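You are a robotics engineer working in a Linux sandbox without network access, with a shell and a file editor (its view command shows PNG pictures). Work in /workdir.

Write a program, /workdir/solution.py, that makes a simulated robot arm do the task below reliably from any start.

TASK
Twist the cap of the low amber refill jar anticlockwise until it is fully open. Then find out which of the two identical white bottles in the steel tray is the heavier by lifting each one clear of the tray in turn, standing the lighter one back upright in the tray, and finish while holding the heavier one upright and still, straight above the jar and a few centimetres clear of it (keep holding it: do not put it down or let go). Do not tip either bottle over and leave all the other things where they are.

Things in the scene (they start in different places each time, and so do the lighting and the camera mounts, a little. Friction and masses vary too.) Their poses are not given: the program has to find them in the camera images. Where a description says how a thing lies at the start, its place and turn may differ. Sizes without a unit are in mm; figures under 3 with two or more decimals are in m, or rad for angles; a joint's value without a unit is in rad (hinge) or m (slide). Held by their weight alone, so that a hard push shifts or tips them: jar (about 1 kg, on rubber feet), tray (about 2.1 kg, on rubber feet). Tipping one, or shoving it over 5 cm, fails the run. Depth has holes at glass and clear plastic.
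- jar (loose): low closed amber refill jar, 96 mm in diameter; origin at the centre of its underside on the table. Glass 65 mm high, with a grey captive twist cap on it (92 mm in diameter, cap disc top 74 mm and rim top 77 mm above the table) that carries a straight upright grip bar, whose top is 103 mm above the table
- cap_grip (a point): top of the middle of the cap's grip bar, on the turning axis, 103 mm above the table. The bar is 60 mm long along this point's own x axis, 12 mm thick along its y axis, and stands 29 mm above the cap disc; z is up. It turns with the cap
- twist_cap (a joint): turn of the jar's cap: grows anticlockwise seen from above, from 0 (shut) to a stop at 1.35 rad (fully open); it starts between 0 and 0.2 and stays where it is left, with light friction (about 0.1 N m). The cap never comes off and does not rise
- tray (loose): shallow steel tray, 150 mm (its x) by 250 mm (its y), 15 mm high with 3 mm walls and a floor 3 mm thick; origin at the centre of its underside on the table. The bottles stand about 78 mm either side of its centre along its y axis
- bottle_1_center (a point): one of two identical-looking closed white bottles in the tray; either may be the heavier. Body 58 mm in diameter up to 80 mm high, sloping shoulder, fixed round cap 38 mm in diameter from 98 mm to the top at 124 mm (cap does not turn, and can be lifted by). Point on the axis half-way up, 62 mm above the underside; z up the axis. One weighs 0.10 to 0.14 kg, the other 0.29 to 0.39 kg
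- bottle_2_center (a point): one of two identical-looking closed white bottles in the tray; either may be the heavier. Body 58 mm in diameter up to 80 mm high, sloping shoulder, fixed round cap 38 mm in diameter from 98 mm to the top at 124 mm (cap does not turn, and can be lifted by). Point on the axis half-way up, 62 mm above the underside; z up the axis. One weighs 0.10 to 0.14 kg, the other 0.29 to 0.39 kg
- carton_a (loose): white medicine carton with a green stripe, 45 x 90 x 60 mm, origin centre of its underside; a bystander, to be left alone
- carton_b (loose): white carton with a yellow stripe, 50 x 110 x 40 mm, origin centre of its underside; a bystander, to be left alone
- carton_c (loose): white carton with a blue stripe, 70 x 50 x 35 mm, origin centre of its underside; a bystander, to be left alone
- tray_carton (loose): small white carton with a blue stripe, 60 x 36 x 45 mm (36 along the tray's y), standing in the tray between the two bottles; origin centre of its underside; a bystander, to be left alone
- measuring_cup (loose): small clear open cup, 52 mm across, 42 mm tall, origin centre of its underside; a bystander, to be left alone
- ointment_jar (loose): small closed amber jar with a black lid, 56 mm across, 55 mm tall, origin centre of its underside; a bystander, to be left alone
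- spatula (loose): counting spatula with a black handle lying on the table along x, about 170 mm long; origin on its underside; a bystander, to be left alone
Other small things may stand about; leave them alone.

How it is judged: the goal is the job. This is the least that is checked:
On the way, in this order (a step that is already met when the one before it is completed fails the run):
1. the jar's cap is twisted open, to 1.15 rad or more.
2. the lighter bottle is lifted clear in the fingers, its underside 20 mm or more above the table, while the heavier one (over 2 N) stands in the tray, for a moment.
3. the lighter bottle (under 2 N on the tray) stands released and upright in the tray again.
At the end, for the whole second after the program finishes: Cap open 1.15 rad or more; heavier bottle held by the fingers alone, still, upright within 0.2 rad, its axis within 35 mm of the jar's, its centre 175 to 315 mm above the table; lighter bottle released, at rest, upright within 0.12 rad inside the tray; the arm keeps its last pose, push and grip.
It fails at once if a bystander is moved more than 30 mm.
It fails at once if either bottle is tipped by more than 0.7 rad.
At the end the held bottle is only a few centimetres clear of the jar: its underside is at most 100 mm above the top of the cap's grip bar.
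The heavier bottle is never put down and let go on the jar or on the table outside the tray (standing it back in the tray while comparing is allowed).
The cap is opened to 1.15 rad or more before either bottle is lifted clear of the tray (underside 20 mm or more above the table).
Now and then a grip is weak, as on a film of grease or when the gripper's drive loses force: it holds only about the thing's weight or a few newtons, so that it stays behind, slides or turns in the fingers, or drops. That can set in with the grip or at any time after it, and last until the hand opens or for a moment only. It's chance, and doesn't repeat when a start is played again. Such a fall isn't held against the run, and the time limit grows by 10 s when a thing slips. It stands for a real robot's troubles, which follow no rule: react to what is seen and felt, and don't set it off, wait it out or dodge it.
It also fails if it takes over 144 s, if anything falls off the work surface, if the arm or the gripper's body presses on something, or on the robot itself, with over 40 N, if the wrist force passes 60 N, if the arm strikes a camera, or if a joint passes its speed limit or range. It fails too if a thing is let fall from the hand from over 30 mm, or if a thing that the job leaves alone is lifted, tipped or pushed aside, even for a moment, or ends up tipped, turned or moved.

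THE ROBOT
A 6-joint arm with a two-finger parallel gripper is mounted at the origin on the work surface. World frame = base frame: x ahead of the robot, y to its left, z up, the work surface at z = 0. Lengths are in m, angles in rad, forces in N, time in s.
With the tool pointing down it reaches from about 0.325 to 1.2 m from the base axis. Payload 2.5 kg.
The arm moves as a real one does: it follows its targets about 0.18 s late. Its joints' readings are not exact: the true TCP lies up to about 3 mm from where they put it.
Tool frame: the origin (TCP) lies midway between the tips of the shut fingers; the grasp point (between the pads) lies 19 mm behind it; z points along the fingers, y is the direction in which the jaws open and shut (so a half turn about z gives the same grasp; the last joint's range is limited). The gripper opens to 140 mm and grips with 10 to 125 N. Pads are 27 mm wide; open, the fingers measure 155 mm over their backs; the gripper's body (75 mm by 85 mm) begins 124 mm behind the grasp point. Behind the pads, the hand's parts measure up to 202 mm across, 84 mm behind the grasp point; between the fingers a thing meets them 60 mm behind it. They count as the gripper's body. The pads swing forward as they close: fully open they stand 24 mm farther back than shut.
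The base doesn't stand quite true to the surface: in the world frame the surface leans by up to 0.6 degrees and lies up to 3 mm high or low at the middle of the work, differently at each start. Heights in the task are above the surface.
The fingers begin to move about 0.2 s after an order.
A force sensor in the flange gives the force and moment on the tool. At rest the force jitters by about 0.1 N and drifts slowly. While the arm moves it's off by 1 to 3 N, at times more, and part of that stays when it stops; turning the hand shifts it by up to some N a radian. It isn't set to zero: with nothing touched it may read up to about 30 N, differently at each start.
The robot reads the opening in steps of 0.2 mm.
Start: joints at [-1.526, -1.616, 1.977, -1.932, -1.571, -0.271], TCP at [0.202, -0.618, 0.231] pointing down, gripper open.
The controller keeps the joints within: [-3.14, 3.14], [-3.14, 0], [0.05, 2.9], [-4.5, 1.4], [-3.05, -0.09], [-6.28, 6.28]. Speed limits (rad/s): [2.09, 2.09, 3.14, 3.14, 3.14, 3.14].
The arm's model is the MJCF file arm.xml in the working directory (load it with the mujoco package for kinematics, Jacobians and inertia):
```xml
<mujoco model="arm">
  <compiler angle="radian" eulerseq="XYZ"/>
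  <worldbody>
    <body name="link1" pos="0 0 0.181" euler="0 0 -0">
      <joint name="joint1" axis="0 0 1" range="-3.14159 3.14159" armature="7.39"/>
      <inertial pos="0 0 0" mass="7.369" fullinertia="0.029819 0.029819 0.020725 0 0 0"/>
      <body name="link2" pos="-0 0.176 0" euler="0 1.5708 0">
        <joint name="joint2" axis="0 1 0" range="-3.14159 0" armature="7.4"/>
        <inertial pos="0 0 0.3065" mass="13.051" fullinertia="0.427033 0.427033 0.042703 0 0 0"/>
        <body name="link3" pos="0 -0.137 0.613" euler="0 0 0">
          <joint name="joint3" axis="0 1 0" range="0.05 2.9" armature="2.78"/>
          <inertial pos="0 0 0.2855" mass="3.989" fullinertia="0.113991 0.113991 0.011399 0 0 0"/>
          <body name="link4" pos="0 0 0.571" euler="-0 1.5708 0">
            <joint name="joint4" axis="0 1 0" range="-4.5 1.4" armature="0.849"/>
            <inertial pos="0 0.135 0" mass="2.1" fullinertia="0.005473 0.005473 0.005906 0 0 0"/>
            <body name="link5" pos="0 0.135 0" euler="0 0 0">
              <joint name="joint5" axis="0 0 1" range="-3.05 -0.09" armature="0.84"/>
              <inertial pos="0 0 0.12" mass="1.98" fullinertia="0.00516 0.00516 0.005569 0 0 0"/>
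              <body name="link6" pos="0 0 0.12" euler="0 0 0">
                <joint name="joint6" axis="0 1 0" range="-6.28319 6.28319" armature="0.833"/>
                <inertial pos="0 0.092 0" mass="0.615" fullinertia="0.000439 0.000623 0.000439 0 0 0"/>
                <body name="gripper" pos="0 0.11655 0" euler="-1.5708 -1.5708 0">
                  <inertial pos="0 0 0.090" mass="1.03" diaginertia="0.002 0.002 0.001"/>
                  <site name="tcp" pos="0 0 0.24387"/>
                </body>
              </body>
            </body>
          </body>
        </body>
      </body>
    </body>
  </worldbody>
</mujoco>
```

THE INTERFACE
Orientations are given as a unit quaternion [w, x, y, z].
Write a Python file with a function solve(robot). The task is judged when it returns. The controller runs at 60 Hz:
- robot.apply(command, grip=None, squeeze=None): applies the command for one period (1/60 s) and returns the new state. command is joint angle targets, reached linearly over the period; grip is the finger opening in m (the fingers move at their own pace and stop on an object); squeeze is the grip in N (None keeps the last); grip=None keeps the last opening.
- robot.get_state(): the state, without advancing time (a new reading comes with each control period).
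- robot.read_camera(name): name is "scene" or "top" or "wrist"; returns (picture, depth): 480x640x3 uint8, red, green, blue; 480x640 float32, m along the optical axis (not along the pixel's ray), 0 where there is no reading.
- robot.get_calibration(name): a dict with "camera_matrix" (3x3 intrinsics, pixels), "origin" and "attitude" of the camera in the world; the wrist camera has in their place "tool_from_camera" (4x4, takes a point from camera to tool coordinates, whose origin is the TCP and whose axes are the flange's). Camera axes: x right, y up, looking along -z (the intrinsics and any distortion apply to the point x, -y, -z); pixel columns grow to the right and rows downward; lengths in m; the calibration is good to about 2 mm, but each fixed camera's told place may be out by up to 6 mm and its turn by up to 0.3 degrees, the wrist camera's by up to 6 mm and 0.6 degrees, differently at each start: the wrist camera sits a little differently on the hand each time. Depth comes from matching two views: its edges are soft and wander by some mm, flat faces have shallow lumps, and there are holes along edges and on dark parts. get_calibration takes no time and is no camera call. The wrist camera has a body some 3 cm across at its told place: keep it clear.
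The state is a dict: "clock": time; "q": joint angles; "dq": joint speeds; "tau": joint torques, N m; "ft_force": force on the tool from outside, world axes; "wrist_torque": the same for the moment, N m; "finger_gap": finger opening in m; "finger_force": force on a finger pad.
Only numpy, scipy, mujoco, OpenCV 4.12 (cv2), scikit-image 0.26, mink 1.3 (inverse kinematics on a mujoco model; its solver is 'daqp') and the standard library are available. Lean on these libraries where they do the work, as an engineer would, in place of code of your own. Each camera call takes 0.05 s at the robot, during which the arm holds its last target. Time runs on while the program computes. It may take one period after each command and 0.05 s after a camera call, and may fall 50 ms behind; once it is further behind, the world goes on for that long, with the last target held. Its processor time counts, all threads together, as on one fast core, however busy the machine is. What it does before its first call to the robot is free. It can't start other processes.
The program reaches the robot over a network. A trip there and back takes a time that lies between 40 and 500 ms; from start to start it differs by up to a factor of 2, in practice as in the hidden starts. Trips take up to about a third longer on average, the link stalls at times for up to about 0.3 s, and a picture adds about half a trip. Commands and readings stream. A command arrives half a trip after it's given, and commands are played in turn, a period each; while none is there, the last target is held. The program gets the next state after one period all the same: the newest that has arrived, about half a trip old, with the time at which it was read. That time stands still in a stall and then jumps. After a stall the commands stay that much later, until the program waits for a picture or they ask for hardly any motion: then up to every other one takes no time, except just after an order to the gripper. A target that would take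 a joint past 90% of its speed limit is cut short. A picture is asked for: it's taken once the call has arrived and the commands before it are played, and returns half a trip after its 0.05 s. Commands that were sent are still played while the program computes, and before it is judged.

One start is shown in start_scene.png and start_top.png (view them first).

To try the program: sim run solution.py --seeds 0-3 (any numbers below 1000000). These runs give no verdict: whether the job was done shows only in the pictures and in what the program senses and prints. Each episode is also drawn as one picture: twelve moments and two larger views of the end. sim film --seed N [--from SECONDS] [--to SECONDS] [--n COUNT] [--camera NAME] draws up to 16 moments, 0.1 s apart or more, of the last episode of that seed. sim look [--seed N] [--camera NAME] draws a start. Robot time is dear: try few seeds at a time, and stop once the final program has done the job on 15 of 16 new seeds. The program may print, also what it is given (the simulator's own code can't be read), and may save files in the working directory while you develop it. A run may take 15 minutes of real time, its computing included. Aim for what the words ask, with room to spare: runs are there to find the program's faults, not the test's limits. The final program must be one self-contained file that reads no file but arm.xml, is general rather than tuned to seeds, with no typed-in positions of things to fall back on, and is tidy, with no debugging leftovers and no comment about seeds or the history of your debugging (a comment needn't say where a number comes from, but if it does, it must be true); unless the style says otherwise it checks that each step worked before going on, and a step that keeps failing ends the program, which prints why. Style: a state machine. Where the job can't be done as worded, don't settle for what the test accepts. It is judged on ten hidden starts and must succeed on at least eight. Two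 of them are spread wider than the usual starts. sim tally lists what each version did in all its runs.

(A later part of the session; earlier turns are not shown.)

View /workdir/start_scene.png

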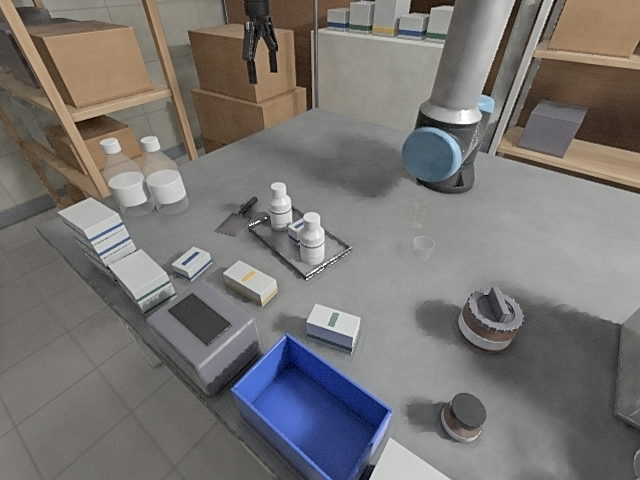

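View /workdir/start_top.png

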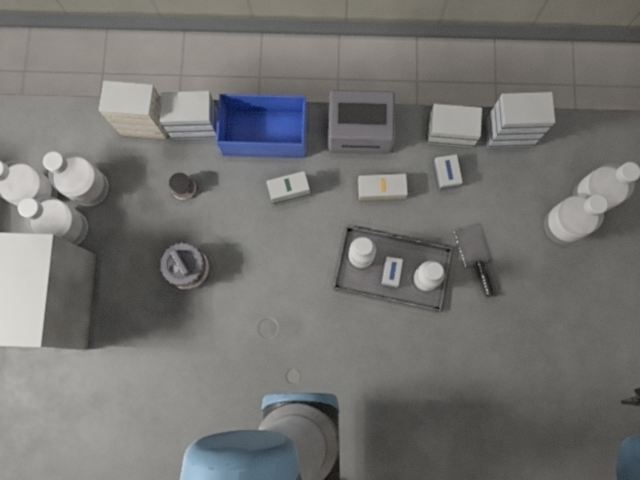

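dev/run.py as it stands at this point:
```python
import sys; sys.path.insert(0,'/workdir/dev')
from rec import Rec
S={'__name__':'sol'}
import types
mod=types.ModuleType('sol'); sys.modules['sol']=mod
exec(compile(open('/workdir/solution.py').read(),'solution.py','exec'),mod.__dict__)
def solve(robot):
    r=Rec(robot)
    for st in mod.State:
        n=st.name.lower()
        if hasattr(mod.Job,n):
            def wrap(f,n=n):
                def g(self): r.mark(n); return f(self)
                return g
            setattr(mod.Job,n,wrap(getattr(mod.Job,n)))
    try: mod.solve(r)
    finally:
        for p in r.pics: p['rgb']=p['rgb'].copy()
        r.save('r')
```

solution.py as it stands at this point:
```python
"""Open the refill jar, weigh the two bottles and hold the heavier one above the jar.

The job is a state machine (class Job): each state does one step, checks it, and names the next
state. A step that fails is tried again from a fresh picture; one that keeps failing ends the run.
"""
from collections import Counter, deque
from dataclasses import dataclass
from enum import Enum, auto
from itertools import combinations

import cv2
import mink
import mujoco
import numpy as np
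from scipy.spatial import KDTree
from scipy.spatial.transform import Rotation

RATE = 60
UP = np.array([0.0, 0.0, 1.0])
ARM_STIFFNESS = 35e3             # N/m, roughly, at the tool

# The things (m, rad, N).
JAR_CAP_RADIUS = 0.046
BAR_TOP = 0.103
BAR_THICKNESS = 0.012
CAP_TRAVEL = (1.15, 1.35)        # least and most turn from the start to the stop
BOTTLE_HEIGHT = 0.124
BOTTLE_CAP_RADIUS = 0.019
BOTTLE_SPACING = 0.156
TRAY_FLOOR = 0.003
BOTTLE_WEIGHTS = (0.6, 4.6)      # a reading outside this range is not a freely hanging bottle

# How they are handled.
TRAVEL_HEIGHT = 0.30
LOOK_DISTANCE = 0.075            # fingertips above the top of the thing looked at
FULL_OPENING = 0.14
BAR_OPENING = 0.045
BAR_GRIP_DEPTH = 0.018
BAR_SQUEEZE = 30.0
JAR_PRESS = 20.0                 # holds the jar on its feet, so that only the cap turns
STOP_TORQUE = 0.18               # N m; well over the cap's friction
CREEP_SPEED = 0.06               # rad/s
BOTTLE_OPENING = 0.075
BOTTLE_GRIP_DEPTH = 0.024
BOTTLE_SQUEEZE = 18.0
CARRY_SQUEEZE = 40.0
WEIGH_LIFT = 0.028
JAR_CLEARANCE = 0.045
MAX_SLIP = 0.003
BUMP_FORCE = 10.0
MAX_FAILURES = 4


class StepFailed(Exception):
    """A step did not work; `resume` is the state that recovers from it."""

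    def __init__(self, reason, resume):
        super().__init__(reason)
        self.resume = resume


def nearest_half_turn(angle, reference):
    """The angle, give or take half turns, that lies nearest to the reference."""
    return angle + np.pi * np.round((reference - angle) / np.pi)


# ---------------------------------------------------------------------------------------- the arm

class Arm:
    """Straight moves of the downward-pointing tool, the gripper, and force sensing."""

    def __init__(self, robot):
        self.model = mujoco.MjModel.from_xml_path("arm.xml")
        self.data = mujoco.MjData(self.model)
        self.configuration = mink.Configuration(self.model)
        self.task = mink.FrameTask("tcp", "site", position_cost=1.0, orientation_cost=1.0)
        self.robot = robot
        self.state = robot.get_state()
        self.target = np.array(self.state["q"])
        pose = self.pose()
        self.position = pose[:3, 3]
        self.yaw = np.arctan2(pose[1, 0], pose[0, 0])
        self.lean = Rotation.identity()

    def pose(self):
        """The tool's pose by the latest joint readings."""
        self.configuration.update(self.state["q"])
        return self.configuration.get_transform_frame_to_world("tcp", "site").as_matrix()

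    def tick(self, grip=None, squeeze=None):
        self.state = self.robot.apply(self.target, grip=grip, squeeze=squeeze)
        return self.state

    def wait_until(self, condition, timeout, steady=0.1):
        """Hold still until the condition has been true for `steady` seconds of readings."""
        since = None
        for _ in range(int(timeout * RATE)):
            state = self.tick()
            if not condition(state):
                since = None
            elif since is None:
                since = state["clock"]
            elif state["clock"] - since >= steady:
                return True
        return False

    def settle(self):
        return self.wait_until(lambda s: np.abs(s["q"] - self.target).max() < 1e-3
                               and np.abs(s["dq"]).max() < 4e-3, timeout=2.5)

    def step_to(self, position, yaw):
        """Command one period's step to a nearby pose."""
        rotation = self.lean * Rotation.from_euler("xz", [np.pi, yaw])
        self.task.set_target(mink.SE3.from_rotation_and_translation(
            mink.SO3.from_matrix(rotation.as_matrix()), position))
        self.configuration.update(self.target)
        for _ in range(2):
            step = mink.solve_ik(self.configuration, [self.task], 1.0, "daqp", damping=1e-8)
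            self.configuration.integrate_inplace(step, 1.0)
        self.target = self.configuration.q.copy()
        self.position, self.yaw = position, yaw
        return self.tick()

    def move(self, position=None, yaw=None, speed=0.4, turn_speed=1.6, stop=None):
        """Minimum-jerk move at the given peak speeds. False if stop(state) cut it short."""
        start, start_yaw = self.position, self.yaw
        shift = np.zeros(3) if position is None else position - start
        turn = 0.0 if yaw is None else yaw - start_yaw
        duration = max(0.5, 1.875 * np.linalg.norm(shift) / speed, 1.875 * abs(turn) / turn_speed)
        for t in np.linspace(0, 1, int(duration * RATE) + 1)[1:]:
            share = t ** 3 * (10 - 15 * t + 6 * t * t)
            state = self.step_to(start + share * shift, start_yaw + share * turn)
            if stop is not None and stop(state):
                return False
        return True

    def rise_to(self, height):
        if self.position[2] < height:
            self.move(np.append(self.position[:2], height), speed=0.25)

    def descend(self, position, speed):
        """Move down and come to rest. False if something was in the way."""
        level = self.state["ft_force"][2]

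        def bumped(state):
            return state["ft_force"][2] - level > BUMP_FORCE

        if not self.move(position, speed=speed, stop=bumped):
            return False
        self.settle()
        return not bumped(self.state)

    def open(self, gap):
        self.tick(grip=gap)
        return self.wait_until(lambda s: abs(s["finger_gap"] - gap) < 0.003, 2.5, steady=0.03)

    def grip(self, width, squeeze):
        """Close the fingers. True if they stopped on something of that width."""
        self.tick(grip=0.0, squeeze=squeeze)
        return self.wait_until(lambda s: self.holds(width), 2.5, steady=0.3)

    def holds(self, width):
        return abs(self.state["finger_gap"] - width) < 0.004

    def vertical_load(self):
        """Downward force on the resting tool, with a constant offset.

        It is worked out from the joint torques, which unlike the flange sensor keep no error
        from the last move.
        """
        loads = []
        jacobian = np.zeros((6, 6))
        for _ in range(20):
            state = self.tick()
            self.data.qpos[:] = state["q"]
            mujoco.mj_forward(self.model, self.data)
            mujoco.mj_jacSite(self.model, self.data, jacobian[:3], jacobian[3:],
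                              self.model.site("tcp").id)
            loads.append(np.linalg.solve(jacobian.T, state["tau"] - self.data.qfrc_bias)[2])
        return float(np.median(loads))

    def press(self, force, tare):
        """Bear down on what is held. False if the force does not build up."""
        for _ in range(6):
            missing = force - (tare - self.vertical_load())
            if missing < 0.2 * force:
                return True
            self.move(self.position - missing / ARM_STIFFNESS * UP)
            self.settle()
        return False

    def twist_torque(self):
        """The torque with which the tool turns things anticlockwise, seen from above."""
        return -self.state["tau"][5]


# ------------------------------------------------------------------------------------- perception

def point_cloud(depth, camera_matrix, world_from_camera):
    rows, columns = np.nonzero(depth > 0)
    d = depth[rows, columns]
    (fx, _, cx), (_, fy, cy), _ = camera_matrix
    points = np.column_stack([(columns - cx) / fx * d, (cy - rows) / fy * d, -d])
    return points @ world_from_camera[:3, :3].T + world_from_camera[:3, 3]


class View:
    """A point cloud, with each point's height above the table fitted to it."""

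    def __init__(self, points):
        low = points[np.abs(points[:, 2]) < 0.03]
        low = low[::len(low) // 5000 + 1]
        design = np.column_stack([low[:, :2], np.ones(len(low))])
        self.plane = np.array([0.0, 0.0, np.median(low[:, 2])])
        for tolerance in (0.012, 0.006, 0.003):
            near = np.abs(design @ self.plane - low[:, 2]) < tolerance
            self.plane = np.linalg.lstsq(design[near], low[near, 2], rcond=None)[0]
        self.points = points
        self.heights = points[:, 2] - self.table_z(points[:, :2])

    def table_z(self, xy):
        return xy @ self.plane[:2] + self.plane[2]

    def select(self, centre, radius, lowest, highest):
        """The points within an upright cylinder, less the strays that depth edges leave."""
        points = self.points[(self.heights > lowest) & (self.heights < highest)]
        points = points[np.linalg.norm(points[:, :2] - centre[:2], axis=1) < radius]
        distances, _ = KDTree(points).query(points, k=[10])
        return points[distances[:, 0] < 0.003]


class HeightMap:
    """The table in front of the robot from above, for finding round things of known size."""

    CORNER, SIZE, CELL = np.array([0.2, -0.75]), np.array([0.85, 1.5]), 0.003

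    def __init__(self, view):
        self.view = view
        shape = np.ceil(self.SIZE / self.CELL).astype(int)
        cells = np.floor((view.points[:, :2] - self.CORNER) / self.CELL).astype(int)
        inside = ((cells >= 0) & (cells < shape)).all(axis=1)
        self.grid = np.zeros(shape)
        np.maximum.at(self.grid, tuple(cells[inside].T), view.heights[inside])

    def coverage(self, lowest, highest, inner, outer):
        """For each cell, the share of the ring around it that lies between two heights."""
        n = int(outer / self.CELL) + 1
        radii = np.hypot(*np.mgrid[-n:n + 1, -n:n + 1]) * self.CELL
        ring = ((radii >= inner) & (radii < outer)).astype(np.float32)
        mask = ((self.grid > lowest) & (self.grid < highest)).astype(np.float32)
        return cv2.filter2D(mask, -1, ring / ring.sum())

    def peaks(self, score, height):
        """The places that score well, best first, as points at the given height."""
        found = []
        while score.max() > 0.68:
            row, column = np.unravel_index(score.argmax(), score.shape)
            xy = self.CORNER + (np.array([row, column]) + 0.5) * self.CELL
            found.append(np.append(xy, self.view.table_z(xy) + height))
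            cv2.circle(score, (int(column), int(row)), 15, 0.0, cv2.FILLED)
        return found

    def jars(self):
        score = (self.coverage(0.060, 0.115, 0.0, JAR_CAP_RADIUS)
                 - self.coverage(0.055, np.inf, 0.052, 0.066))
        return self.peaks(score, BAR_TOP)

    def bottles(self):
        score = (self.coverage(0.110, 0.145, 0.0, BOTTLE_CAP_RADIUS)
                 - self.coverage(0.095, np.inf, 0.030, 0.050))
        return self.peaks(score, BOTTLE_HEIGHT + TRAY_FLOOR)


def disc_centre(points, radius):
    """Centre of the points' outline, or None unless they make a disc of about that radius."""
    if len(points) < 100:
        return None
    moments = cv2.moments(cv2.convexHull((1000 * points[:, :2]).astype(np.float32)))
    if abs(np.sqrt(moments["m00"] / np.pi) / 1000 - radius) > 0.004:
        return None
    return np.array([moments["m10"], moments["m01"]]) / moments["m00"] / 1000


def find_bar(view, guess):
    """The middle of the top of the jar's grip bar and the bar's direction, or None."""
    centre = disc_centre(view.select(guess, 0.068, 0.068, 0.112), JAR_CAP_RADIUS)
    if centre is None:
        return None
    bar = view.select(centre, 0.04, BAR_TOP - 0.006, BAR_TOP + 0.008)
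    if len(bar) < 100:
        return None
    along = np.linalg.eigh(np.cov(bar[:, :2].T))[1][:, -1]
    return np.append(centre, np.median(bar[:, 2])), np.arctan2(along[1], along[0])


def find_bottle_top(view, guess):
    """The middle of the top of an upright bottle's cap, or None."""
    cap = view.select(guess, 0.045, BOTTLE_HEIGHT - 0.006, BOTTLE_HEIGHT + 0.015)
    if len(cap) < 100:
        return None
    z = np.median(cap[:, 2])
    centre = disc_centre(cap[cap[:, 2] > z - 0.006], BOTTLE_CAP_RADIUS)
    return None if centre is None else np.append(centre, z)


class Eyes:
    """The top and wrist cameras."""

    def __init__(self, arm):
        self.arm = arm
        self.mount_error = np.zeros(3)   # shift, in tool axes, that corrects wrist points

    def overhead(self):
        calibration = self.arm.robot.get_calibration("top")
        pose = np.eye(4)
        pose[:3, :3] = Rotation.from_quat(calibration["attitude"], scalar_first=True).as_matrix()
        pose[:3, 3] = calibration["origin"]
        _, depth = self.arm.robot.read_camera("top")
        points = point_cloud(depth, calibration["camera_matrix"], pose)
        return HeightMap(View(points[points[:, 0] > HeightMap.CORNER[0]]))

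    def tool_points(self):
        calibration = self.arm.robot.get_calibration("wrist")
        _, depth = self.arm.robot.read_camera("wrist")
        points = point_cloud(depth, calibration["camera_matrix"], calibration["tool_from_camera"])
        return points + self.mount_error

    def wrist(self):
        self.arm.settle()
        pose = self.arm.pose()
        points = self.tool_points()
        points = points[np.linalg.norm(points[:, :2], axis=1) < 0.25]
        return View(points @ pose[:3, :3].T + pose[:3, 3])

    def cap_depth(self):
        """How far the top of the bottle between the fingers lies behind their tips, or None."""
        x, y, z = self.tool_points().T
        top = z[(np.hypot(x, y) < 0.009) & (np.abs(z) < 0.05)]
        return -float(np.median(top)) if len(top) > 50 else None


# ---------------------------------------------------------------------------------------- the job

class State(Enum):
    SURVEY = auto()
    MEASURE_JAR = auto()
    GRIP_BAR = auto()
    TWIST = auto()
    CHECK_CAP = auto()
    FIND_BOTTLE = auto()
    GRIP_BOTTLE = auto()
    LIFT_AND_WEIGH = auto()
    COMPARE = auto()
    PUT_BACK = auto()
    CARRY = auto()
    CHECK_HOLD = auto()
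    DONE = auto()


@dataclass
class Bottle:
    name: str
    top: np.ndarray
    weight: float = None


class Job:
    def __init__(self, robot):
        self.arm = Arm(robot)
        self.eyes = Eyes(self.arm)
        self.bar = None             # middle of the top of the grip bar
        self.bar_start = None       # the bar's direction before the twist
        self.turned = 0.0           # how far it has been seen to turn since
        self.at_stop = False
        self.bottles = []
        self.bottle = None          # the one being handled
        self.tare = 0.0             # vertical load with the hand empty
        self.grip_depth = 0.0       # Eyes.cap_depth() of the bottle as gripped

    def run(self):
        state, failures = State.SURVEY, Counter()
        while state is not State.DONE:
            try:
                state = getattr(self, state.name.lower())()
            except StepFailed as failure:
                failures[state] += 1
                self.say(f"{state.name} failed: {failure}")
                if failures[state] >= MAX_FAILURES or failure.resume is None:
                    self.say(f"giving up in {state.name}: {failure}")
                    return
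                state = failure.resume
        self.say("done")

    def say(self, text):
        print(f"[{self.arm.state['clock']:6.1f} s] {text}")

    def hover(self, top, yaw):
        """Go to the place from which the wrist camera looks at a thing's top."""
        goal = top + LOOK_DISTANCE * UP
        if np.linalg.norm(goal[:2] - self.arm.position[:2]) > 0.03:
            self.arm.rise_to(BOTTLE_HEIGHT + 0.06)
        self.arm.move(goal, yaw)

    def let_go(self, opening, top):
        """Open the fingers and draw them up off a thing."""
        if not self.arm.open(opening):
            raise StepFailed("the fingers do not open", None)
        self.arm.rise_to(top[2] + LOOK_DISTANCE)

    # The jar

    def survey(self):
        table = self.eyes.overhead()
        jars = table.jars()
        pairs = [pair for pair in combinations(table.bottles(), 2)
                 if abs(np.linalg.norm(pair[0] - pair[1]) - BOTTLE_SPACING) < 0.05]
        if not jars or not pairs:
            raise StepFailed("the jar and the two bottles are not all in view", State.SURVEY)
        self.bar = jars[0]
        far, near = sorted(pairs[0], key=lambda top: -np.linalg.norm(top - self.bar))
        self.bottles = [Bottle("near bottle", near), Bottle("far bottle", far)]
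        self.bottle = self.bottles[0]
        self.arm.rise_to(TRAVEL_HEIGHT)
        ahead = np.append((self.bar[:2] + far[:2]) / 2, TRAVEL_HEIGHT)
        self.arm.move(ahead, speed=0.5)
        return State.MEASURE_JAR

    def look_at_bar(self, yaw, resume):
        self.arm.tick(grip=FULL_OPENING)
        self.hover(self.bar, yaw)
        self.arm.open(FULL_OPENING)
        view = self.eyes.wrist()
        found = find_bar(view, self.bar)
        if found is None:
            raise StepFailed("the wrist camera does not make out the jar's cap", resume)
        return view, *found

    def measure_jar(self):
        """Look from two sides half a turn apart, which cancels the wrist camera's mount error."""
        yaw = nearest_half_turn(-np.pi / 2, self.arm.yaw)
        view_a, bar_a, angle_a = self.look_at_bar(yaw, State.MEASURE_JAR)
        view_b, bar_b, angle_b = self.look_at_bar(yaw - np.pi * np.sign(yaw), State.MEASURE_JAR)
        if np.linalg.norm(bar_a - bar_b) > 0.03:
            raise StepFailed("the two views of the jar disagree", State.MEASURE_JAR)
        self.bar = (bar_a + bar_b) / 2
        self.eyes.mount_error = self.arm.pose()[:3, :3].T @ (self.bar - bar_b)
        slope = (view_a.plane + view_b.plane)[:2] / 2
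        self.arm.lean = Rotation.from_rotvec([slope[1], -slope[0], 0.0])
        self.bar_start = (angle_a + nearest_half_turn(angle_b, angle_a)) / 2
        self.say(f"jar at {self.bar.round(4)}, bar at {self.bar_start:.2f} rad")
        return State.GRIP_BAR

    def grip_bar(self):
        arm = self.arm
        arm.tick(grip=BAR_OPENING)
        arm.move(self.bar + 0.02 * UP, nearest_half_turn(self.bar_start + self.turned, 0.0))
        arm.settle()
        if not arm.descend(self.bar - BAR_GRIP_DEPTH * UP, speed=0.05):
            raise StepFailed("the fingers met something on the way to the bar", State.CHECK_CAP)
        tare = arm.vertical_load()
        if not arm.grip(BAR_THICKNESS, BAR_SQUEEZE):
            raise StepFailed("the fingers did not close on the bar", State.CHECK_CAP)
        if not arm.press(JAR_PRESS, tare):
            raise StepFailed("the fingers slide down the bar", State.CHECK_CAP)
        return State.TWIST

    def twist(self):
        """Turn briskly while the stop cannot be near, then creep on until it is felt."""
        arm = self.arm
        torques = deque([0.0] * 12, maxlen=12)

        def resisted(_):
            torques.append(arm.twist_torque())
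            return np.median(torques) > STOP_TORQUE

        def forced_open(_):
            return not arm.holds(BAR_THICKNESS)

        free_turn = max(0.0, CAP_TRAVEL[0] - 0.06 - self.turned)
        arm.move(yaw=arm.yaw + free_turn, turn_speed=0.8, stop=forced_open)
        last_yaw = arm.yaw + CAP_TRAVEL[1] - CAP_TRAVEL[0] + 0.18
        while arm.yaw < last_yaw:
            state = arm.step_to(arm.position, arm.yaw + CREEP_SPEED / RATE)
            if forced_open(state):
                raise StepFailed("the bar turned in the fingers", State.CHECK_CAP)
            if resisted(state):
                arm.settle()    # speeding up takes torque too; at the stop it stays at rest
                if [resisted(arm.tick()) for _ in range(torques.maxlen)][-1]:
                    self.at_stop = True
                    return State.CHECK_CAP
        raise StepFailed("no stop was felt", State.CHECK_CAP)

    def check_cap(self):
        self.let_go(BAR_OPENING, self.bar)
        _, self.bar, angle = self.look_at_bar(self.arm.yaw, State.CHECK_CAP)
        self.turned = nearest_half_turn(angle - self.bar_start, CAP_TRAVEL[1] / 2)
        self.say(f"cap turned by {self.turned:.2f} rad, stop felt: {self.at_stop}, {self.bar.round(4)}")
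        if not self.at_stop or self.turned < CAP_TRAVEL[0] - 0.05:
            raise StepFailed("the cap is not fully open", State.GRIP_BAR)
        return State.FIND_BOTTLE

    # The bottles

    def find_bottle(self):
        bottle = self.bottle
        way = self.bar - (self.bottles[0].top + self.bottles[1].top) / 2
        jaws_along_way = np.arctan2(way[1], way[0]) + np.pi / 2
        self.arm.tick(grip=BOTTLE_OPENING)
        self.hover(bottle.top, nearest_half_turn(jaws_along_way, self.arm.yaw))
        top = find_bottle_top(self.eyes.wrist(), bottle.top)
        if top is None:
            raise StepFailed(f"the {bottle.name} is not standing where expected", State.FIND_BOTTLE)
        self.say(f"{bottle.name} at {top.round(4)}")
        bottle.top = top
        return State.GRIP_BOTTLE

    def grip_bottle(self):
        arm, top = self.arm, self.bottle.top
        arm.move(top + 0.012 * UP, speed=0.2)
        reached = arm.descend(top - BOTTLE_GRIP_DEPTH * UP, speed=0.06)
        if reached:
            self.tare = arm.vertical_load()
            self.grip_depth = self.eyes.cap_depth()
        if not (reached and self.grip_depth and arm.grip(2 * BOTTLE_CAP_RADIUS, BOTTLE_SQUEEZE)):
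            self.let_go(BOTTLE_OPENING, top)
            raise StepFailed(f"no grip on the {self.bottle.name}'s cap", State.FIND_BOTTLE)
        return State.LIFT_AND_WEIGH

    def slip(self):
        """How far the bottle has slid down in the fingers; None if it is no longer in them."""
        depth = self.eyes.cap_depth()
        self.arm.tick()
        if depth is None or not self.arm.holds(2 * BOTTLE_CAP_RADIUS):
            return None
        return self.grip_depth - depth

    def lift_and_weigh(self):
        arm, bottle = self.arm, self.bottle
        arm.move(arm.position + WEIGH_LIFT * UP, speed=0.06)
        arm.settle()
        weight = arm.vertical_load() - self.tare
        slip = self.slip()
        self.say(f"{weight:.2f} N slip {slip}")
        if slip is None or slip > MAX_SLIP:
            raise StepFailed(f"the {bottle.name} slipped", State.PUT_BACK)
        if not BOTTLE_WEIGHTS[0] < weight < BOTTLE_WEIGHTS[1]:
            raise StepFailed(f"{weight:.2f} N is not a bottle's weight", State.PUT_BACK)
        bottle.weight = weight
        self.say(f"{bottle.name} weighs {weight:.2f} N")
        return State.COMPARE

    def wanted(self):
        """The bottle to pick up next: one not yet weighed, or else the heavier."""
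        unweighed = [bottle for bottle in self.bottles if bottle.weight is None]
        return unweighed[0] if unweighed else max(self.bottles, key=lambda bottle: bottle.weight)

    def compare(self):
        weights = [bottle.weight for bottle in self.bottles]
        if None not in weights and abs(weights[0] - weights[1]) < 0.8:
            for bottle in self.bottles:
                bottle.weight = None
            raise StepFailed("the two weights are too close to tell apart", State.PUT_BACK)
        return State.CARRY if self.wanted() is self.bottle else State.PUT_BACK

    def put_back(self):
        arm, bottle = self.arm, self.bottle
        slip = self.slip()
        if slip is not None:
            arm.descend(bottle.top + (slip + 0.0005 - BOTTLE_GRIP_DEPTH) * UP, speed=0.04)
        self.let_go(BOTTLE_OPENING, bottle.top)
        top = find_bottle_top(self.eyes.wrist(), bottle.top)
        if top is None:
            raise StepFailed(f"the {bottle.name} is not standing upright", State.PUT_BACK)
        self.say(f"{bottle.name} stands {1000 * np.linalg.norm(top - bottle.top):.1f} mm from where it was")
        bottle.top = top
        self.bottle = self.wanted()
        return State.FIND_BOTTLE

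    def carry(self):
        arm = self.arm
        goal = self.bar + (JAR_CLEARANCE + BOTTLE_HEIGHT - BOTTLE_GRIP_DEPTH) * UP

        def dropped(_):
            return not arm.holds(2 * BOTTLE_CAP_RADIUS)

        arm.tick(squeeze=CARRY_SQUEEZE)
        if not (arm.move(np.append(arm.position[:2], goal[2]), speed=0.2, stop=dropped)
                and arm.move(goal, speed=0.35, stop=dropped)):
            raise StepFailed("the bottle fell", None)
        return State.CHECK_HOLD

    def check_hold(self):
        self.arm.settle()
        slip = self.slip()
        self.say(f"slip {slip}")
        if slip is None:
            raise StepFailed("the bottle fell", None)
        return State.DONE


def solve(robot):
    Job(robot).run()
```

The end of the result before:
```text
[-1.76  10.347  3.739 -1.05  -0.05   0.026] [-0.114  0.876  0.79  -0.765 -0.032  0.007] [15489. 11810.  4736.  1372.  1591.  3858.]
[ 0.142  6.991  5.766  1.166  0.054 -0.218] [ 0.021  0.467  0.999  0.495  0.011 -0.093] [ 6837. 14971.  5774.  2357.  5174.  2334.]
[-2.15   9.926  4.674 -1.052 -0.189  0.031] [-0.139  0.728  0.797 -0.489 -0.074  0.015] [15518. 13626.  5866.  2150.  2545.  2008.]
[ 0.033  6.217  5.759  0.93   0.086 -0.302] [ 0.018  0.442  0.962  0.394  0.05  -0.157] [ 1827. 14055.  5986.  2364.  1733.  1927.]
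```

```bash
cd /workdir; cat > solution.py <<'E'
"""Open the refill jar, weigh the two bottles and hold the heavier one above the jar.

The job is a state machine (class Job): each state does one step, checks it, and names the next
state. A step that fails is tried again from a fresh picture; one that keeps failing ends the run.
"""
from collections import Counter, deque
from dataclasses import dataclass
from enum import Enum, auto
from itertools import combinations

import cv2
import mink
import mujoco
import numpy as np
from scipy.spatial import KDTree
from scipy.spatial.transform import Rotation

RATE = 60
UP = np.array([0.0, 0.0, 1.0])
# N m/rad, estimated from the joints' deflection under load.
JOINT_STIFFNESS = np.array([15500.0, 14000.0, 5900.0, 2200.0, 2200.0, 2000.0])

# The things (m, rad, N).
JAR_CAP_RADIUS = 0.046
BAR_TOP = 0.103
BAR_THICKNESS = 0.012
LEAST_TURN, MOST_TURN = 1.15, 1.35   # from the cap's start to its stop
BOTTLE_HEIGHT = 0.124
BOTTLE_CAP_RADIUS = 0.019
BOTTLE_SPACING = 0.156
TRAY_FLOOR = 0.003
LEAST_WEIGHT, MOST_WEIGHT = 0.6, 4.6
LEAST_WEIGHT_DIFFERENCE = 0.8

# How they are handled.
TRAVEL_HEIGHT = 0.30                 # of the fingertips, clear of everything on the table
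LOOK_DISTANCE = 0.075                # from the fingertips down to the thing looked at
FULL_OPENING = 0.14
BAR_OPENING = 0.045
BAR_GRIP_DEPTH = 0.018
BAR_SQUEEZE = 35.0
JAR_PRESS = 20.0                     # holds the jar on its feet, so that only the cap turns
STOP_TORQUE = 0.18                   # N m, well over the cap's friction
CREEP_SPEED = 0.06                   # rad/s
BOTTLE_OPENING = 0.075
BOTTLE_GRIP_DEPTH = 0.024
BOTTLE_SQUEEZE = 15.0                # light, so that a hard landing slides the cap in the fingers
CARRY_SQUEEZE = 40.0
RESCUE_SQUEEZE = 100.0
WEIGH_LIFT = 0.028
JAR_CLEARANCE = 0.045
MAX_SLIP = 0.002
MAX_TILT = 0.1
BUMP_FORCE = 10.0
MAX_FAILURES = 4


def nearest_half_turn(angle, reference):
    """The angle, give or take half turns, that lies nearest to the reference."""
    return angle + np.pi * np.round((reference - angle) / np.pi)


def horizontal_distance(a, b):
    return np.linalg.norm(a[..., :2] - b[..., :2], axis=-1)


# ---------------------------------------------------------------------------------------- the arm

class Arm:
    """Straight moves of the downward-pointing tool, the gripper, and force sensing."""

    def __init__(self, robot):
        self.model = mujoco.MjModel.from_xml_path("arm.xml")
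        self.data = mujoco.MjData(self.model)
        self.configuration = mink.Configuration(self.model)
        self.task = mink.FrameTask("tcp", "site", position_cost=1.0, orientation_cost=1.0)
        self.robot = robot
        self.state = robot.get_state()
        self.target = np.array(self.state["q"])
        pose = self.pose()
        self.position = pose[:3, 3]                     # as last commanded, like the yaw
        self.yaw = np.arctan2(pose[1, 0], pose[0, 0])
        self.lean = Rotation.identity()                 # sets the tool square to the table

    def pose(self):
        """The tool's pose by the latest joint readings."""
        self.configuration.update(self.state["q"])
        return self.configuration.get_transform_frame_to_world("tcp", "site").as_matrix()

    def statics(self):
        """The tool's Jacobian and the joints' gravity torques by the latest joint readings."""
        self.data.qpos[:] = self.state["q"]
        mujoco.mj_forward(self.model, self.data)
        jacobian = np.zeros((6, 6))
        mujoco.mj_jacSite(self.model, self.data, jacobian[:3], jacobian[3:],
                          self.model.site("tcp").id)
        return jacobian, self.data.qfrc_bias

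    def tick(self, grip=None, squeeze=None):
        self.state = self.robot.apply(self.target, grip=grip, squeeze=squeeze)

    def wait_until(self, condition, steady, timeout=2.5):
        """Hold still until the condition has been true for `steady` seconds of readings."""
        since = None
        for _ in range(int(timeout * RATE)):
            self.tick()
            if not condition():
                since = None
            elif since is None:
                since = self.state["clock"]
            elif self.state["clock"] - since >= steady:
                return True
        return False

    def settle(self):
        """Wait for the arm to catch up with its target and come to rest."""
        self.wait_until(lambda: np.abs(self.state["q"] - self.target).max() < 3e-3
                        and np.abs(self.state["dq"]).max() < 4e-3, steady=0.15)

    def step_to(self, position, yaw):
        """Command one period's step to a nearby pose."""
        rotation = self.lean * Rotation.from_euler("xz", [np.pi, yaw])
        self.task.set_target(mink.SE3.from_rotation_and_translation(
            mink.SO3.from_matrix(rotation.as_matrix()), position))
        self.configuration.update(self.target)
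        for _ in range(2):
            step = mink.solve_ik(self.configuration, [self.task], 1.0, "daqp", damping=1e-8)
            self.configuration.integrate_inplace(step, 1.0)
        self.target = self.configuration.q.copy()
        self.position, self.yaw = position, yaw
        self.tick()

    def move(self, position=None, yaw=None, speed=0.4, turn_speed=1.6, stop=None):
        """Minimum-jerk move at the given peak speeds. False if stop() cut it short."""
        start, start_yaw = self.position, self.yaw
        shift = np.zeros(3) if position is None else position - start
        turn = 0.0 if yaw is None else yaw - start_yaw
        duration = max(0.5, 1.875 * np.linalg.norm(shift) / speed, 1.875 * abs(turn) / turn_speed)
        for t in np.linspace(0, 1, int(duration * RATE) + 1)[1:]:
            share = t ** 3 * (10 - 15 * t + 6 * t * t)
            self.step_to(start + share * shift, start_yaw + share * turn)
            if stop is not None and stop():
                return False
        return True

    def rise_to(self, height, stop=None):
        return (self.position[2] >= height
                or self.move(np.append(self.position[:2], height), speed=0.22, stop=stop))

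    def descend(self, position, speed):
        """Move down and come to rest. False if something was in the way."""
        level = self.state["ft_force"][2]

        def bumped():
            return self.state["ft_force"][2] - level > BUMP_FORCE

        arrived = self.move(position, speed=speed, stop=bumped)
        self.settle()
        return arrived and not bumped()

    def open(self, gap):
        self.tick(grip=gap)
        return self.wait_until(lambda: self.gap_is(gap), steady=0.03)

    def grip(self, width, squeeze):
        """Close the fingers. True if they stopped on something of that width."""
        self.tick(grip=0.0, squeeze=squeeze)
        return self.wait_until(lambda: self.gap_is(width), steady=0.3)

    def gap_is(self, width):
        """Whether the fingers are that far apart, allowing for the pads' give."""
        return -0.006 < self.state["finger_gap"] - width < 0.003

    def exerted_force(self):
        """The force that the resting tool exerts, apart from an offset that depends on the pose.

        It is worked out from the joint torques, which unlike the flange sensor keep hardly any
        error from the last move.
        """
        forces = []
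        for _ in range(20):
            self.tick()
            jacobian, gravity = self.statics()
            forces.append(np.linalg.solve(jacobian.T, self.state["tau"] - gravity)[:3])
        return np.median(forces, axis=0)

    def press(self, force, tare):
        """Bear straight down on what is held. False if the force does not build up."""
        for _ in range(6):
            missing = -force * UP - (self.exerted_force() - tare)
            if np.linalg.norm(missing) < 0.2 * force:
                return True
            jacobian = self.statics()[0][:3]
            self.move(self.position + jacobian @ (jacobian.T @ missing / JOINT_STIFFNESS))
            for _ in range(RATE // 2):      # too small a move for settle() to see
                self.tick()
        return False

    def twist_torque(self):
        """The torque with which the tool turns things anticlockwise, seen from above."""
        return -self.state["tau"][5]


# ------------------------------------------------------------------------------------- perception

def point_cloud(depth, camera_matrix, camera_pose):
    rows, columns = np.nonzero(depth > 0)
    d = depth[rows, columns]
    (fx, _, cx), (_, fy, cy), _ = camera_matrix
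    points = np.column_stack([(columns - cx) / fx * d, (cy - rows) / fy * d, -d])
    return points @ camera_pose[:3, :3].T + camera_pose[:3, 3]


def fit_plane(points, tolerances):
    """(a, b, c) of the nearly level plane z = ax + by + c on which most of the points lie."""
    design = np.column_stack([points[:, :2], np.ones(len(points))])
    plane = np.array([0.0, 0.0, np.median(points[:, 2])])
    for tolerance in tolerances:
        near = np.abs(design @ plane - points[:, 2]) < tolerance
        plane = np.linalg.lstsq(design[near], points[near, 2], rcond=None)[0]
    return plane


class View:
    """A point cloud in the world, with each point's height above the table."""

    def __init__(self, points):
        low = points[np.abs(points[:, 2]) < 0.03]
        self.table = fit_plane(low[::len(low) // 5000 + 1], (0.012, 0.006, 0.003))
        self.points = points
        self.heights = points[:, 2] - self.table_z(points[:, :2])

    def table_z(self, xy):
        return xy @ self.table[:2] + self.table[2]

    def select(self, centre, radius, lowest, highest):
        """The points within an upright cylinder, less the strays that depth edges leave."""
        points = self.points[(self.heights > lowest) & (self.heights < highest)]
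        points = points[horizontal_distance(points, centre) < radius]
        distances, _ = KDTree(points).query(points, k=[10])
        return points[distances[:, 0] < 0.003]


class HeightMap:
    """The table in front of the robot from above, for finding round things of known size."""

    CORNER, SIZE, CELL = np.array([0.2, -0.75]), np.array([0.85, 1.5]), 0.003
    MIN_SCORE = 0.68

    def __init__(self, view):
        self.view = view
        shape = np.ceil(self.SIZE / self.CELL).astype(int)
        cells = np.floor((view.points[:, :2] - self.CORNER) / self.CELL).astype(int)
        inside = ((cells >= 0) & (cells < shape)).all(axis=1)
        self.grid = np.zeros(shape)
        np.maximum.at(self.grid, tuple(cells[inside].T), view.heights[inside])

    def coverage(self, lowest, highest, inner, outer):
        """For each cell, the share of the ring around it that lies between two heights."""
        n = int(outer / self.CELL) + 1
        radii = np.hypot(*np.mgrid[-n:n + 1, -n:n + 1]) * self.CELL
        ring = ((radii >= inner) & (radii < outer)).astype(np.float32)
        mask = ((self.grid > lowest) & (self.grid < highest)).astype(np.float32)
        return cv2.filter2D(mask, -1, ring / ring.sum())

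    def peaks(self, score, height):
        """The places that score well, best first, as points at the given height."""
        found = []
        while score.max() > self.MIN_SCORE:
            row, column = np.unravel_index(score.argmax(), score.shape)
            xy = self.CORNER + (np.array([row, column]) + 0.5) * self.CELL
            found.append(np.append(xy, self.view.table_z(xy) + height))
            cv2.circle(score, (int(column), int(row)), 15, 0.0, cv2.FILLED)
        return found

    def jars(self):
        score = (self.coverage(0.060, 0.115, 0.0, JAR_CAP_RADIUS)
                 - self.coverage(0.055, np.inf, 0.052, 0.066))
        return self.peaks(score, BAR_TOP)

    def bottles(self):
        score = (self.coverage(0.108, 0.145, 0.0, BOTTLE_CAP_RADIUS)
                 - self.coverage(0.095, np.inf, 0.030, 0.050))
        return self.peaks(score, BOTTLE_HEIGHT + TRAY_FLOOR)


def disc_centre(points, radius):
    """Centre of the points' outline, or None unless they make a disc of about that radius."""
    if len(points) < 100:
        return None
    moments = cv2.moments(cv2.convexHull((1000 * points[:, :2]).astype(np.float32)))
    if abs(np.sqrt(moments["m00"] / np.pi) / 1000 - radius) > 0.004:
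        return None
    return np.array([moments["m10"], moments["m01"]]) / moments["m00"] / 1000


def find_bar(view, guess):
    """The middle of the top of the jar's grip bar and the bar's direction, or None."""
    centre = disc_centre(view.select(guess, 0.072, 0.068, 0.112), JAR_CAP_RADIUS)
    if centre is None:
        return None
    bar = view.select(centre, 0.04, BAR_TOP - 0.006, BAR_TOP + 0.008)
    if len(bar) < 100:
        return None
    along = np.linalg.eigh(np.cov(bar[:, :2].T))[1][:, -1]
    return np.append(centre, np.median(bar[:, 2])), np.arctan2(along[1], along[0])


def find_bottle_top(view, guess):
    """The middle of the top of an upright bottle's cap, or None."""
    cap = view.select(guess, 0.06, BOTTLE_HEIGHT - 0.006, BOTTLE_HEIGHT + 0.015)
    if len(cap) < 100:
        return None
    plane = fit_plane(cap, (0.004, 0.002))
    z = np.median(cap[:, 2])
    centre = disc_centre(cap[cap[:, 2] > z - 0.006], BOTTLE_CAP_RADIUS)
    if centre is None or np.linalg.norm(plane[:2]) > MAX_TILT:
        return None
    return np.append(centre, z)


@dataclass
class Hold:
    """How a bottle sits between the fingers."""
    depth: float        # of its top behind the fingertips
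    tilt: float


class Eyes:
    """The top and wrist cameras."""

    def __init__(self, arm):
        self.arm = arm
        self.robot = arm.robot
        self.mount_correction = np.zeros(3)     # added to the wrist camera's points, tool axes

    def overhead(self):
        calibration = self.robot.get_calibration("top")
        pose = np.eye(4)
        pose[:3, :3] = Rotation.from_quat(calibration["attitude"], scalar_first=True).as_matrix()
        pose[:3, 3] = calibration["origin"]
        _, depth = self.robot.read_camera("top")
        points = point_cloud(depth, calibration["camera_matrix"], pose)
        return HeightMap(View(points[points[:, 0] > HeightMap.CORNER[0]]))

    def tool_points(self, radius):
        """What the wrist camera sees within a radius of the tool's axis, in tool coordinates."""
        calibration = self.robot.get_calibration("wrist")
        _, depth = self.robot.read_camera("wrist")
        points = point_cloud(depth, calibration["camera_matrix"], calibration["tool_from_camera"])
        points += self.mount_correction
        return points[np.hypot(points[:, 0], points[:, 1]) < radius]

    def wrist(self):
        self.arm.settle()
        pose = self.arm.pose()
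        return View(self.tool_points(0.25) @ pose[:3, :3].T + pose[:3, 3])

    def hold(self):
        """The Hold of the bottle between the fingers, or None if none is there."""
        points = self.tool_points(0.011)
        top = points[(points[:, 2] > -0.045) & (points[:, 2] < 0.008)]
        if len(top) < 200:
            return None
        plane = fit_plane(top, (0.004, 0.002))
        return Hold(depth=-plane[2], tilt=np.linalg.norm(plane[:2]))


# ---------------------------------------------------------------------------------------- the job

class State(Enum):
    """Each state but DONE is carried out by the Job method of the same name."""
    SURVEY = auto()
    MEASURE_JAR = auto()
    GRIP_BAR = auto()
    TWIST = auto()
    CHECK_CAP = auto()
    FIND_BOTTLE = auto()
    GRIP_BOTTLE = auto()
    LIFT_AND_WEIGH = auto()
    COMPARE = auto()
    PUT_BACK = auto()
    CHECK_STANDING = auto()
    CARRY = auto()
    CHECK_HOLD = auto()
    SEARCH_BOTTLE = auto()
    DONE = auto()


class StepFailed(Exception):
    """A step did not work; `resume` is the state that recovers from it, if any does."""

    def __init__(self, reason, resume):
        super().__init__(reason)
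        self.resume = resume


@dataclass
class Bottle:
    name: str
    top: np.ndarray                     # where its top was last seen standing
    home: np.ndarray | None = None      # where its top was when it first stood in the tray
    weight: float | None = None


class Job:
    def __init__(self, robot):
        self.arm = Arm(robot)
        self.eyes = Eyes(self.arm)
        self.parking = np.append(self.arm.position[:2], TRAVEL_HEIGHT)
        self.bar = None             # middle of the top of the grip bar
        self.bar_start = None       # the bar's direction before the twist
        self.turned = 0.0           # how far it has been seen to turn since
        self.at_stop = False
        self.bottles = []
        self.bottle = None          # the one being handled
        self.tare = None            # Arm.exerted_force() just before it was gripped
        self.grip_depth = None      # its Hold.depth when it was gripped
        self.slip = 0.0             # how far it has been seen to slide down since

    def run(self):
        state, failures = State.SURVEY, Counter()
        while state is not State.DONE:
            try:
                state = getattr(self, state.name.lower())()
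            except StepFailed as failure:
                failures[state] += 1
                if failures[state] >= MAX_FAILURES or failure.resume is None:
                    self.say(f"giving up in {state.name}: {failure}")
                    return
                self.say(f"{state.name} failed: {failure}")
                state = failure.resume

    def say(self, text):
        print(f"[{self.arm.state['clock']:5.1f} s] {text}")

    def hover(self, top, yaw, opening):
        """Go to the place from which the wrist camera looks at a thing's top."""
        arm = self.arm
        if horizontal_distance(top, arm.position) > 0.03:
            arm.rise_to(BOTTLE_HEIGHT + 0.045)
        arm.tick(grip=opening)
        arm.move(top + LOOK_DISTANCE * UP, yaw)
        self.open(opening)

    def open(self, opening):
        if not (self.arm.open(opening) or self.arm.open(opening)):
            raise StepFailed("the fingers do not open", None)

    def let_go(self, top, opening):
        """Open the fingers and draw them up off a thing."""
        self.open(opening)
        self.arm.rise_to(top[2] + LOOK_DISTANCE)

    def survey(self):
        table = self.eyes.overhead()
        jars = table.jars()
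        pairs = [pair for pair in combinations(table.bottles(), 2)
                 if abs(horizontal_distance(*pair) - BOTTLE_SPACING) < 0.05]
        if not jars or not pairs:
            raise StepFailed("the jar and the two bottles are not all in view", State.SURVEY)
        self.bar = jars[0]
        near, far = sorted(pairs[0], key=lambda top: horizontal_distance(top, self.bar))
        self.bottles = [Bottle("near bottle", near), Bottle("far bottle", far)]
        self.bottle = self.bottles[0]
        self.arm.rise_to(TRAVEL_HEIGHT)
        self.arm.move(np.append((self.bar + far)[:2] / 2, TRAVEL_HEIGHT), speed=0.5)
        return State.MEASURE_JAR

    # The jar

    def look_at_bar(self, yaw, resume):
        self.hover(self.bar, yaw, FULL_OPENING)
        view = self.eyes.wrist()
        found = find_bar(view, self.bar)
        if found is None:
            raise StepFailed("the wrist camera does not make out the jar's cap", resume)
        return view, *found

    def measure_jar(self):
        """Look from two sides half a turn apart, which cancels the wrist camera's mount error."""
        yaw = np.copysign(np.pi / 2, self.arm.yaw)
        view_a, bar_a, angle_a = self.look_at_bar(yaw, State.MEASURE_JAR)
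        view_b, bar_b, angle_b = self.look_at_bar(-yaw, State.MEASURE_JAR)
        angle_b = nearest_half_turn(angle_b, angle_a)
        if np.linalg.norm(bar_a - bar_b) > 0.03 or abs(angle_a - angle_b) > 0.15:
            raise StepFailed("the two views of the jar disagree", State.MEASURE_JAR)
        self.bar = (bar_a + bar_b) / 2
        self.bar_start = (angle_a + angle_b) / 2
        self.eyes.mount_correction = self.arm.pose()[:3, :3].T @ (self.bar - bar_b)
        slope = (view_a.table + view_b.table)[:2] / 2
        self.arm.lean = Rotation.from_rotvec([slope[1], -slope[0], 0.0])
        return State.GRIP_BAR

    def grip_bar(self):
        arm = self.arm
        self.at_stop = False
        arm.tick(grip=BAR_OPENING)
        arm.move(self.bar + 0.015 * UP, nearest_half_turn(self.bar_start, 0.0) + self.turned)
        arm.settle()
        if not arm.descend(self.bar - BAR_GRIP_DEPTH * UP, speed=0.05):
            raise StepFailed("the fingers met something on the way to the bar", State.CHECK_CAP)
        tare = arm.exerted_force()
        if not arm.grip(BAR_THICKNESS, BAR_SQUEEZE):
            raise StepFailed("the fingers did not close on the bar", State.CHECK_CAP)
        if not arm.press(JAR_PRESS, tare):
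            raise StepFailed("the fingers slide down the bar", State.CHECK_CAP)
        return State.TWIST

    def twist(self):
        """Turn briskly while the stop cannot be near, then creep on until it is felt."""
        arm = self.arm
        torques = deque([0.0] * 12, maxlen=12)

        def forced_open():
            return not arm.gap_is(BAR_THICKNESS)

        def resisted():
            torques.append(arm.twist_torque())
            return np.median(torques) > STOP_TORQUE

        free_turn = max(0.0, LEAST_TURN - 0.06 - self.turned)
        arm.move(yaw=arm.yaw + free_turn, turn_speed=0.8, stop=forced_open)
        last_yaw = arm.yaw + MOST_TURN - LEAST_TURN + 0.18
        while arm.yaw < last_yaw:
            if forced_open():
                raise StepFailed("the bar turned in the fingers", State.CHECK_CAP)
            arm.step_to(arm.position, arm.yaw + CREEP_SPEED / RATE)
            if resisted():
                arm.settle()    # speeding up takes torque too, but only the stop's stays at rest
                if arm.wait_until(resisted, steady=0.25, timeout=0.8):
                    self.at_stop = True
                    return State.CHECK_CAP
        raise StepFailed("no stop was felt", State.CHECK_CAP)

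    def check_cap(self):
        self.let_go(self.bar, BAR_OPENING)
        _, self.bar, angle = self.look_at_bar(self.arm.yaw, State.CHECK_CAP)
        self.turned = nearest_half_turn(angle - self.bar_start, LEAST_TURN)
        if not self.at_stop or self.turned < LEAST_TURN - 0.05:
            raise StepFailed(f"the cap is not fully open after {self.turned:.2f} rad",
                             State.GRIP_BAR)
        self.say(f"the cap is at its stop after {self.turned:.2f} rad")
        return State.FIND_BOTTLE

    # The bottles

    def wanted(self):
        """The bottle to have in hand: one that is not yet weighed, or else the heavier."""
        unweighed = [bottle for bottle in self.bottles if bottle.weight is None]
        return unweighed[0] if unweighed else max(self.bottles, key=lambda bottle: bottle.weight)

    def dropped(self):
        return not self.arm.gap_is(2 * BOTTLE_CAP_RADIUS)

    def look_at_hold(self):
        """Update self.slip and return the bottle's Hold, or None if it has left the fingers."""
        hold = self.eyes.hold()
        self.arm.tick()
        if hold is None or self.dropped():
            return None
        self.slip = self.grip_depth - hold.depth
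        return hold

    def grip_point(self, top):
        """Where the fingertips must be for the held bottle's top to be at `top`."""
        return top - (BOTTLE_GRIP_DEPTH - self.slip) * UP

    def carry_to(self, xy):
        """Take the held bottle over to a place, at the height at which it clears the jar."""
        goal = self.grip_point(np.append(xy, self.bar[2] + JAR_CLEARANCE + BOTTLE_HEIGHT))
        if not (self.arm.rise_to(goal[2], stop=self.dropped)
                and self.arm.move(goal, speed=0.35, stop=self.dropped)):
            raise StepFailed(f"the {self.bottle.name} fell", State.SEARCH_BOTTLE)
        self.arm.settle()

    def look_at_bottle(self):
        """Update where the bottle stands; fails unless it stands upright about where expected."""
        bottle = self.bottle
        way = self.bar - (self.bottles[0].top + self.bottles[1].top) / 2
        yaw = np.arctan2(way[1], way[0]) + np.pi / 2    # the jaws face the way of the carry
        self.hover(bottle.top, nearest_half_turn(yaw, self.arm.yaw), BOTTLE_OPENING)
        for _ in range(2):
            top = find_bottle_top(self.eyes.wrist(), bottle.top)
            if top is not None:
                bottle.top = top
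                return
        raise StepFailed(f"the {bottle.name} is not standing where expected", State.SEARCH_BOTTLE)

    def find_bottle(self):
        self.look_at_bottle()
        if self.bottle.home is None:
            self.bottle.home = self.bottle.top
        return State.GRIP_BOTTLE

    def grip_bottle(self):
        arm, top = self.arm, self.bottle.top
        self.slip = 0.0
        arm.move(top + 0.012 * UP, speed=0.2)
        if arm.descend(self.grip_point(top), speed=0.06):
            self.tare = arm.exerted_force()
            hold = self.eyes.hold()
            if hold is not None and arm.grip(2 * BOTTLE_CAP_RADIUS, BOTTLE_SQUEEZE):
                self.grip_depth = hold.depth
                return State.LIFT_AND_WEIGH
        self.let_go(top, BOTTLE_OPENING)
        raise StepFailed(f"no grip on the {self.bottle.name}'s cap", State.FIND_BOTTLE)

    def lift_and_weigh(self):
        arm, bottle = self.arm, self.bottle
        arm.move(arm.position + WEIGH_LIFT * UP, speed=0.06)
        arm.settle()
        weight = (arm.exerted_force() - self.tare)[2]
        if self.look_at_hold() is None:
            raise StepFailed(f"the {bottle.name} slid out of the fingers", State.CHECK_STANDING)
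        if self.slip > MAX_SLIP:
            raise StepFailed(f"the {bottle.name} slid {1000 * self.slip:.0f} mm", State.PUT_BACK)
        if not LEAST_WEIGHT < weight < MOST_WEIGHT:
            raise StepFailed(f"{weight:.2f} N is not a bottle's weight", State.PUT_BACK)
        bottle.weight = weight
        self.say(f"the {bottle.name} weighs {weight:.2f} N")
        return State.COMPARE

    def compare(self):
        weights = [bottle.weight for bottle in self.bottles]
        if None not in weights and abs(weights[0] - weights[1]) < LEAST_WEIGHT_DIFFERENCE:
            for bottle in self.bottles:
                bottle.weight = None
            raise StepFailed("the two weights are too close to tell apart", State.PUT_BACK)
        return State.CARRY if self.wanted() is self.bottle else State.PUT_BACK

    def put_back(self):
        """Lower the bottle to the tray's floor, allowing for how far it has slid."""
        arm, bottle = self.arm, self.bottle
        if horizontal_distance(arm.position, bottle.home) > 0.015:
            self.carry_to(bottle.home[:2])
            arm.move(self.grip_point(bottle.home) + WEIGH_LIFT * UP, speed=0.2)
            arm.tick(squeeze=BOTTLE_SQUEEZE)
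            arm.settle()
            self.look_at_hold()
        bottle.top = np.append(arm.position[:2], bottle.home[2])
        if not self.dropped():
            arm.descend(self.grip_point(bottle.top) + 0.0003 * UP, speed=0.04)
        return State.CHECK_STANDING

    def check_standing(self):
        """Let go of the bottle and see that it stands upright."""
        self.let_go(self.bottle.top, BOTTLE_OPENING)
        self.look_at_bottle()
        if self.wanted() is self.bottle:
            return State.GRIP_BOTTLE
        self.bottle = self.wanted()
        return State.FIND_BOTTLE

    def carry(self):
        self.arm.tick(squeeze=CARRY_SQUEEZE)
        self.carry_to(self.bar[:2])
        return State.CHECK_HOLD

    def check_hold(self):
        """Finish once the bottle hangs upright above the jar and is not sliding."""
        name = self.bottle.name
        for _ in range(2):
            earlier = self.slip
            hold = self.look_at_hold()
            if hold is None:
                raise StepFailed(f"the {name} fell", State.SEARCH_BOTTLE)
            if self.slip - earlier < MAX_SLIP / 2 and hold.tilt < MAX_TILT:
                self.say(f"holding the {name}, the heavier one, above the jar")
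                return State.DONE
            self.say(f"the {name} has slid {1000 * self.slip:.0f} mm: gripping harder")
            self.arm.tick(squeeze=RESCUE_SQUEEZE)
            self.carry_to(self.bar[:2])
        raise StepFailed(f"the {name} does not stay put in the fingers", State.PUT_BACK)

    def search_bottle(self):
        """Get out of the top camera's way and look for a bottle that has gone astray."""
        arm, bottle = self.arm, self.bottle
        other = next(each for each in self.bottles if each is not bottle)
        self.open(BOTTLE_OPENING)
        arm.rise_to(TRAVEL_HEIGHT)
        back = arm.position
        arm.move(self.parking, speed=0.5)
        arm.settle()
        tops = [top for top in self.eyes.overhead().bottles()
                if horizontal_distance(top, other.top) > 0.04]
        if not tops:
            raise StepFailed(f"the {bottle.name} is not standing upright anywhere",
                             State.SEARCH_BOTTLE)
        bottle.top = min(tops, key=lambda top: horizontal_distance(top, bottle.top))
        arm.move(np.append(bottle.top[:2], TRAVEL_HEIGHT), speed=0.5)
        return State.FIND_BOTTLE


def solve(robot):
    Job(robot).run()
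E
sed -i '/back = arm.position/d' solution.py
sim run dev/run.py --seeds 10-13
```

```text
seed 10: ran (96.96 s, 0.28 s of it while the program computed)
  peaks (forces smoothed over 0.04 s; joint_speed as a share of its limit): {'wrist_N': 16.71, 'joint_speed': 0.58}
  printed:
    [ 31.2 s] the cap is at its stop after 1.27 rad
    [ 43.9 s] the near bottle weighs 3.61 N
    [ 61.1 s] the far bottle weighs 1.43 N
    [ 77.7 s] LIFT_AND_WEIGH failed: the near bottle slid 3 mm
    [ 91.3 s] the near bottle weighs 3.64 N
    [ 95.2 s] holding the near bottle, the heavier one, above the jar
    saved /workdir/data/r_335660.pkl
seed 11: ran (66.19 s, 0.34 s of it while the program computed)
  peaks (forces smoothed over 0.04 s; joint_speed as a share of its limit): {'wrist_N': 16.86, 'joint_speed': 0.51}
  printed:
    [ 32.2 s] the cap is at its stop after 1.37 rad
    [ 43.6 s] the near bottle weighs 0.95 N
    [ 59.1 s] the far bottle weighs 2.78 N
    [ 64.5 s] holding the far bottle, the heavier one, above the jar
    saved /workdir/data/r_334483.pkl
seed 12: ran (89.15 s, 0.28 s of it while the program computed)
  peaks (forces smoothed over 0.04 s; joint_speed as a share of its limit): {'wrist_N': 20.43, 'joint_speed': 0.51}
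  printed:
    [ 35.0 s] the cap is at its stop after 1.32 rad
    [ 47.8 s] the near bottle weighs 3.64 N
    [ 65.0 s] the far bottle weighs 0.98 N
    [ 82.3 s] the near bottle weighs 3.65 N
    [ 87.3 s] holding the near bottle, the heavier one, above the jar
    saved /workdir/data/r_327535.pkl
seed 13: ran (72.33 s, 0.17 s of it while the program computed)
  peaks (forces smoothed over 0.04 s; joint_speed as a share of its limit): {'wrist_N': 16.87, 'joint_speed': 0.51}
  printed:
    [ 34.2 s] the cap is at its stop after 1.38 rad
    [ 47.2 s] the near bottle weighs 1.17 N
    [ 64.0 s] the far bottle weighs 3.11 N
    [ 70.5 s] holding the far bottle, the heavier one, above the jar
    saved /workdir/data/r_361947.pkl
seed 10 drawn, picture: /workdir/pics/film_12_10.png
seed 11 drawn, picture: /workdir/pics/film_12_11.png
seed 12 drawn, picture: /workdir/pics/film_12_12.png
seed 13 drawn, picture: /workdir/pics/film_12_13.png
4 run
```

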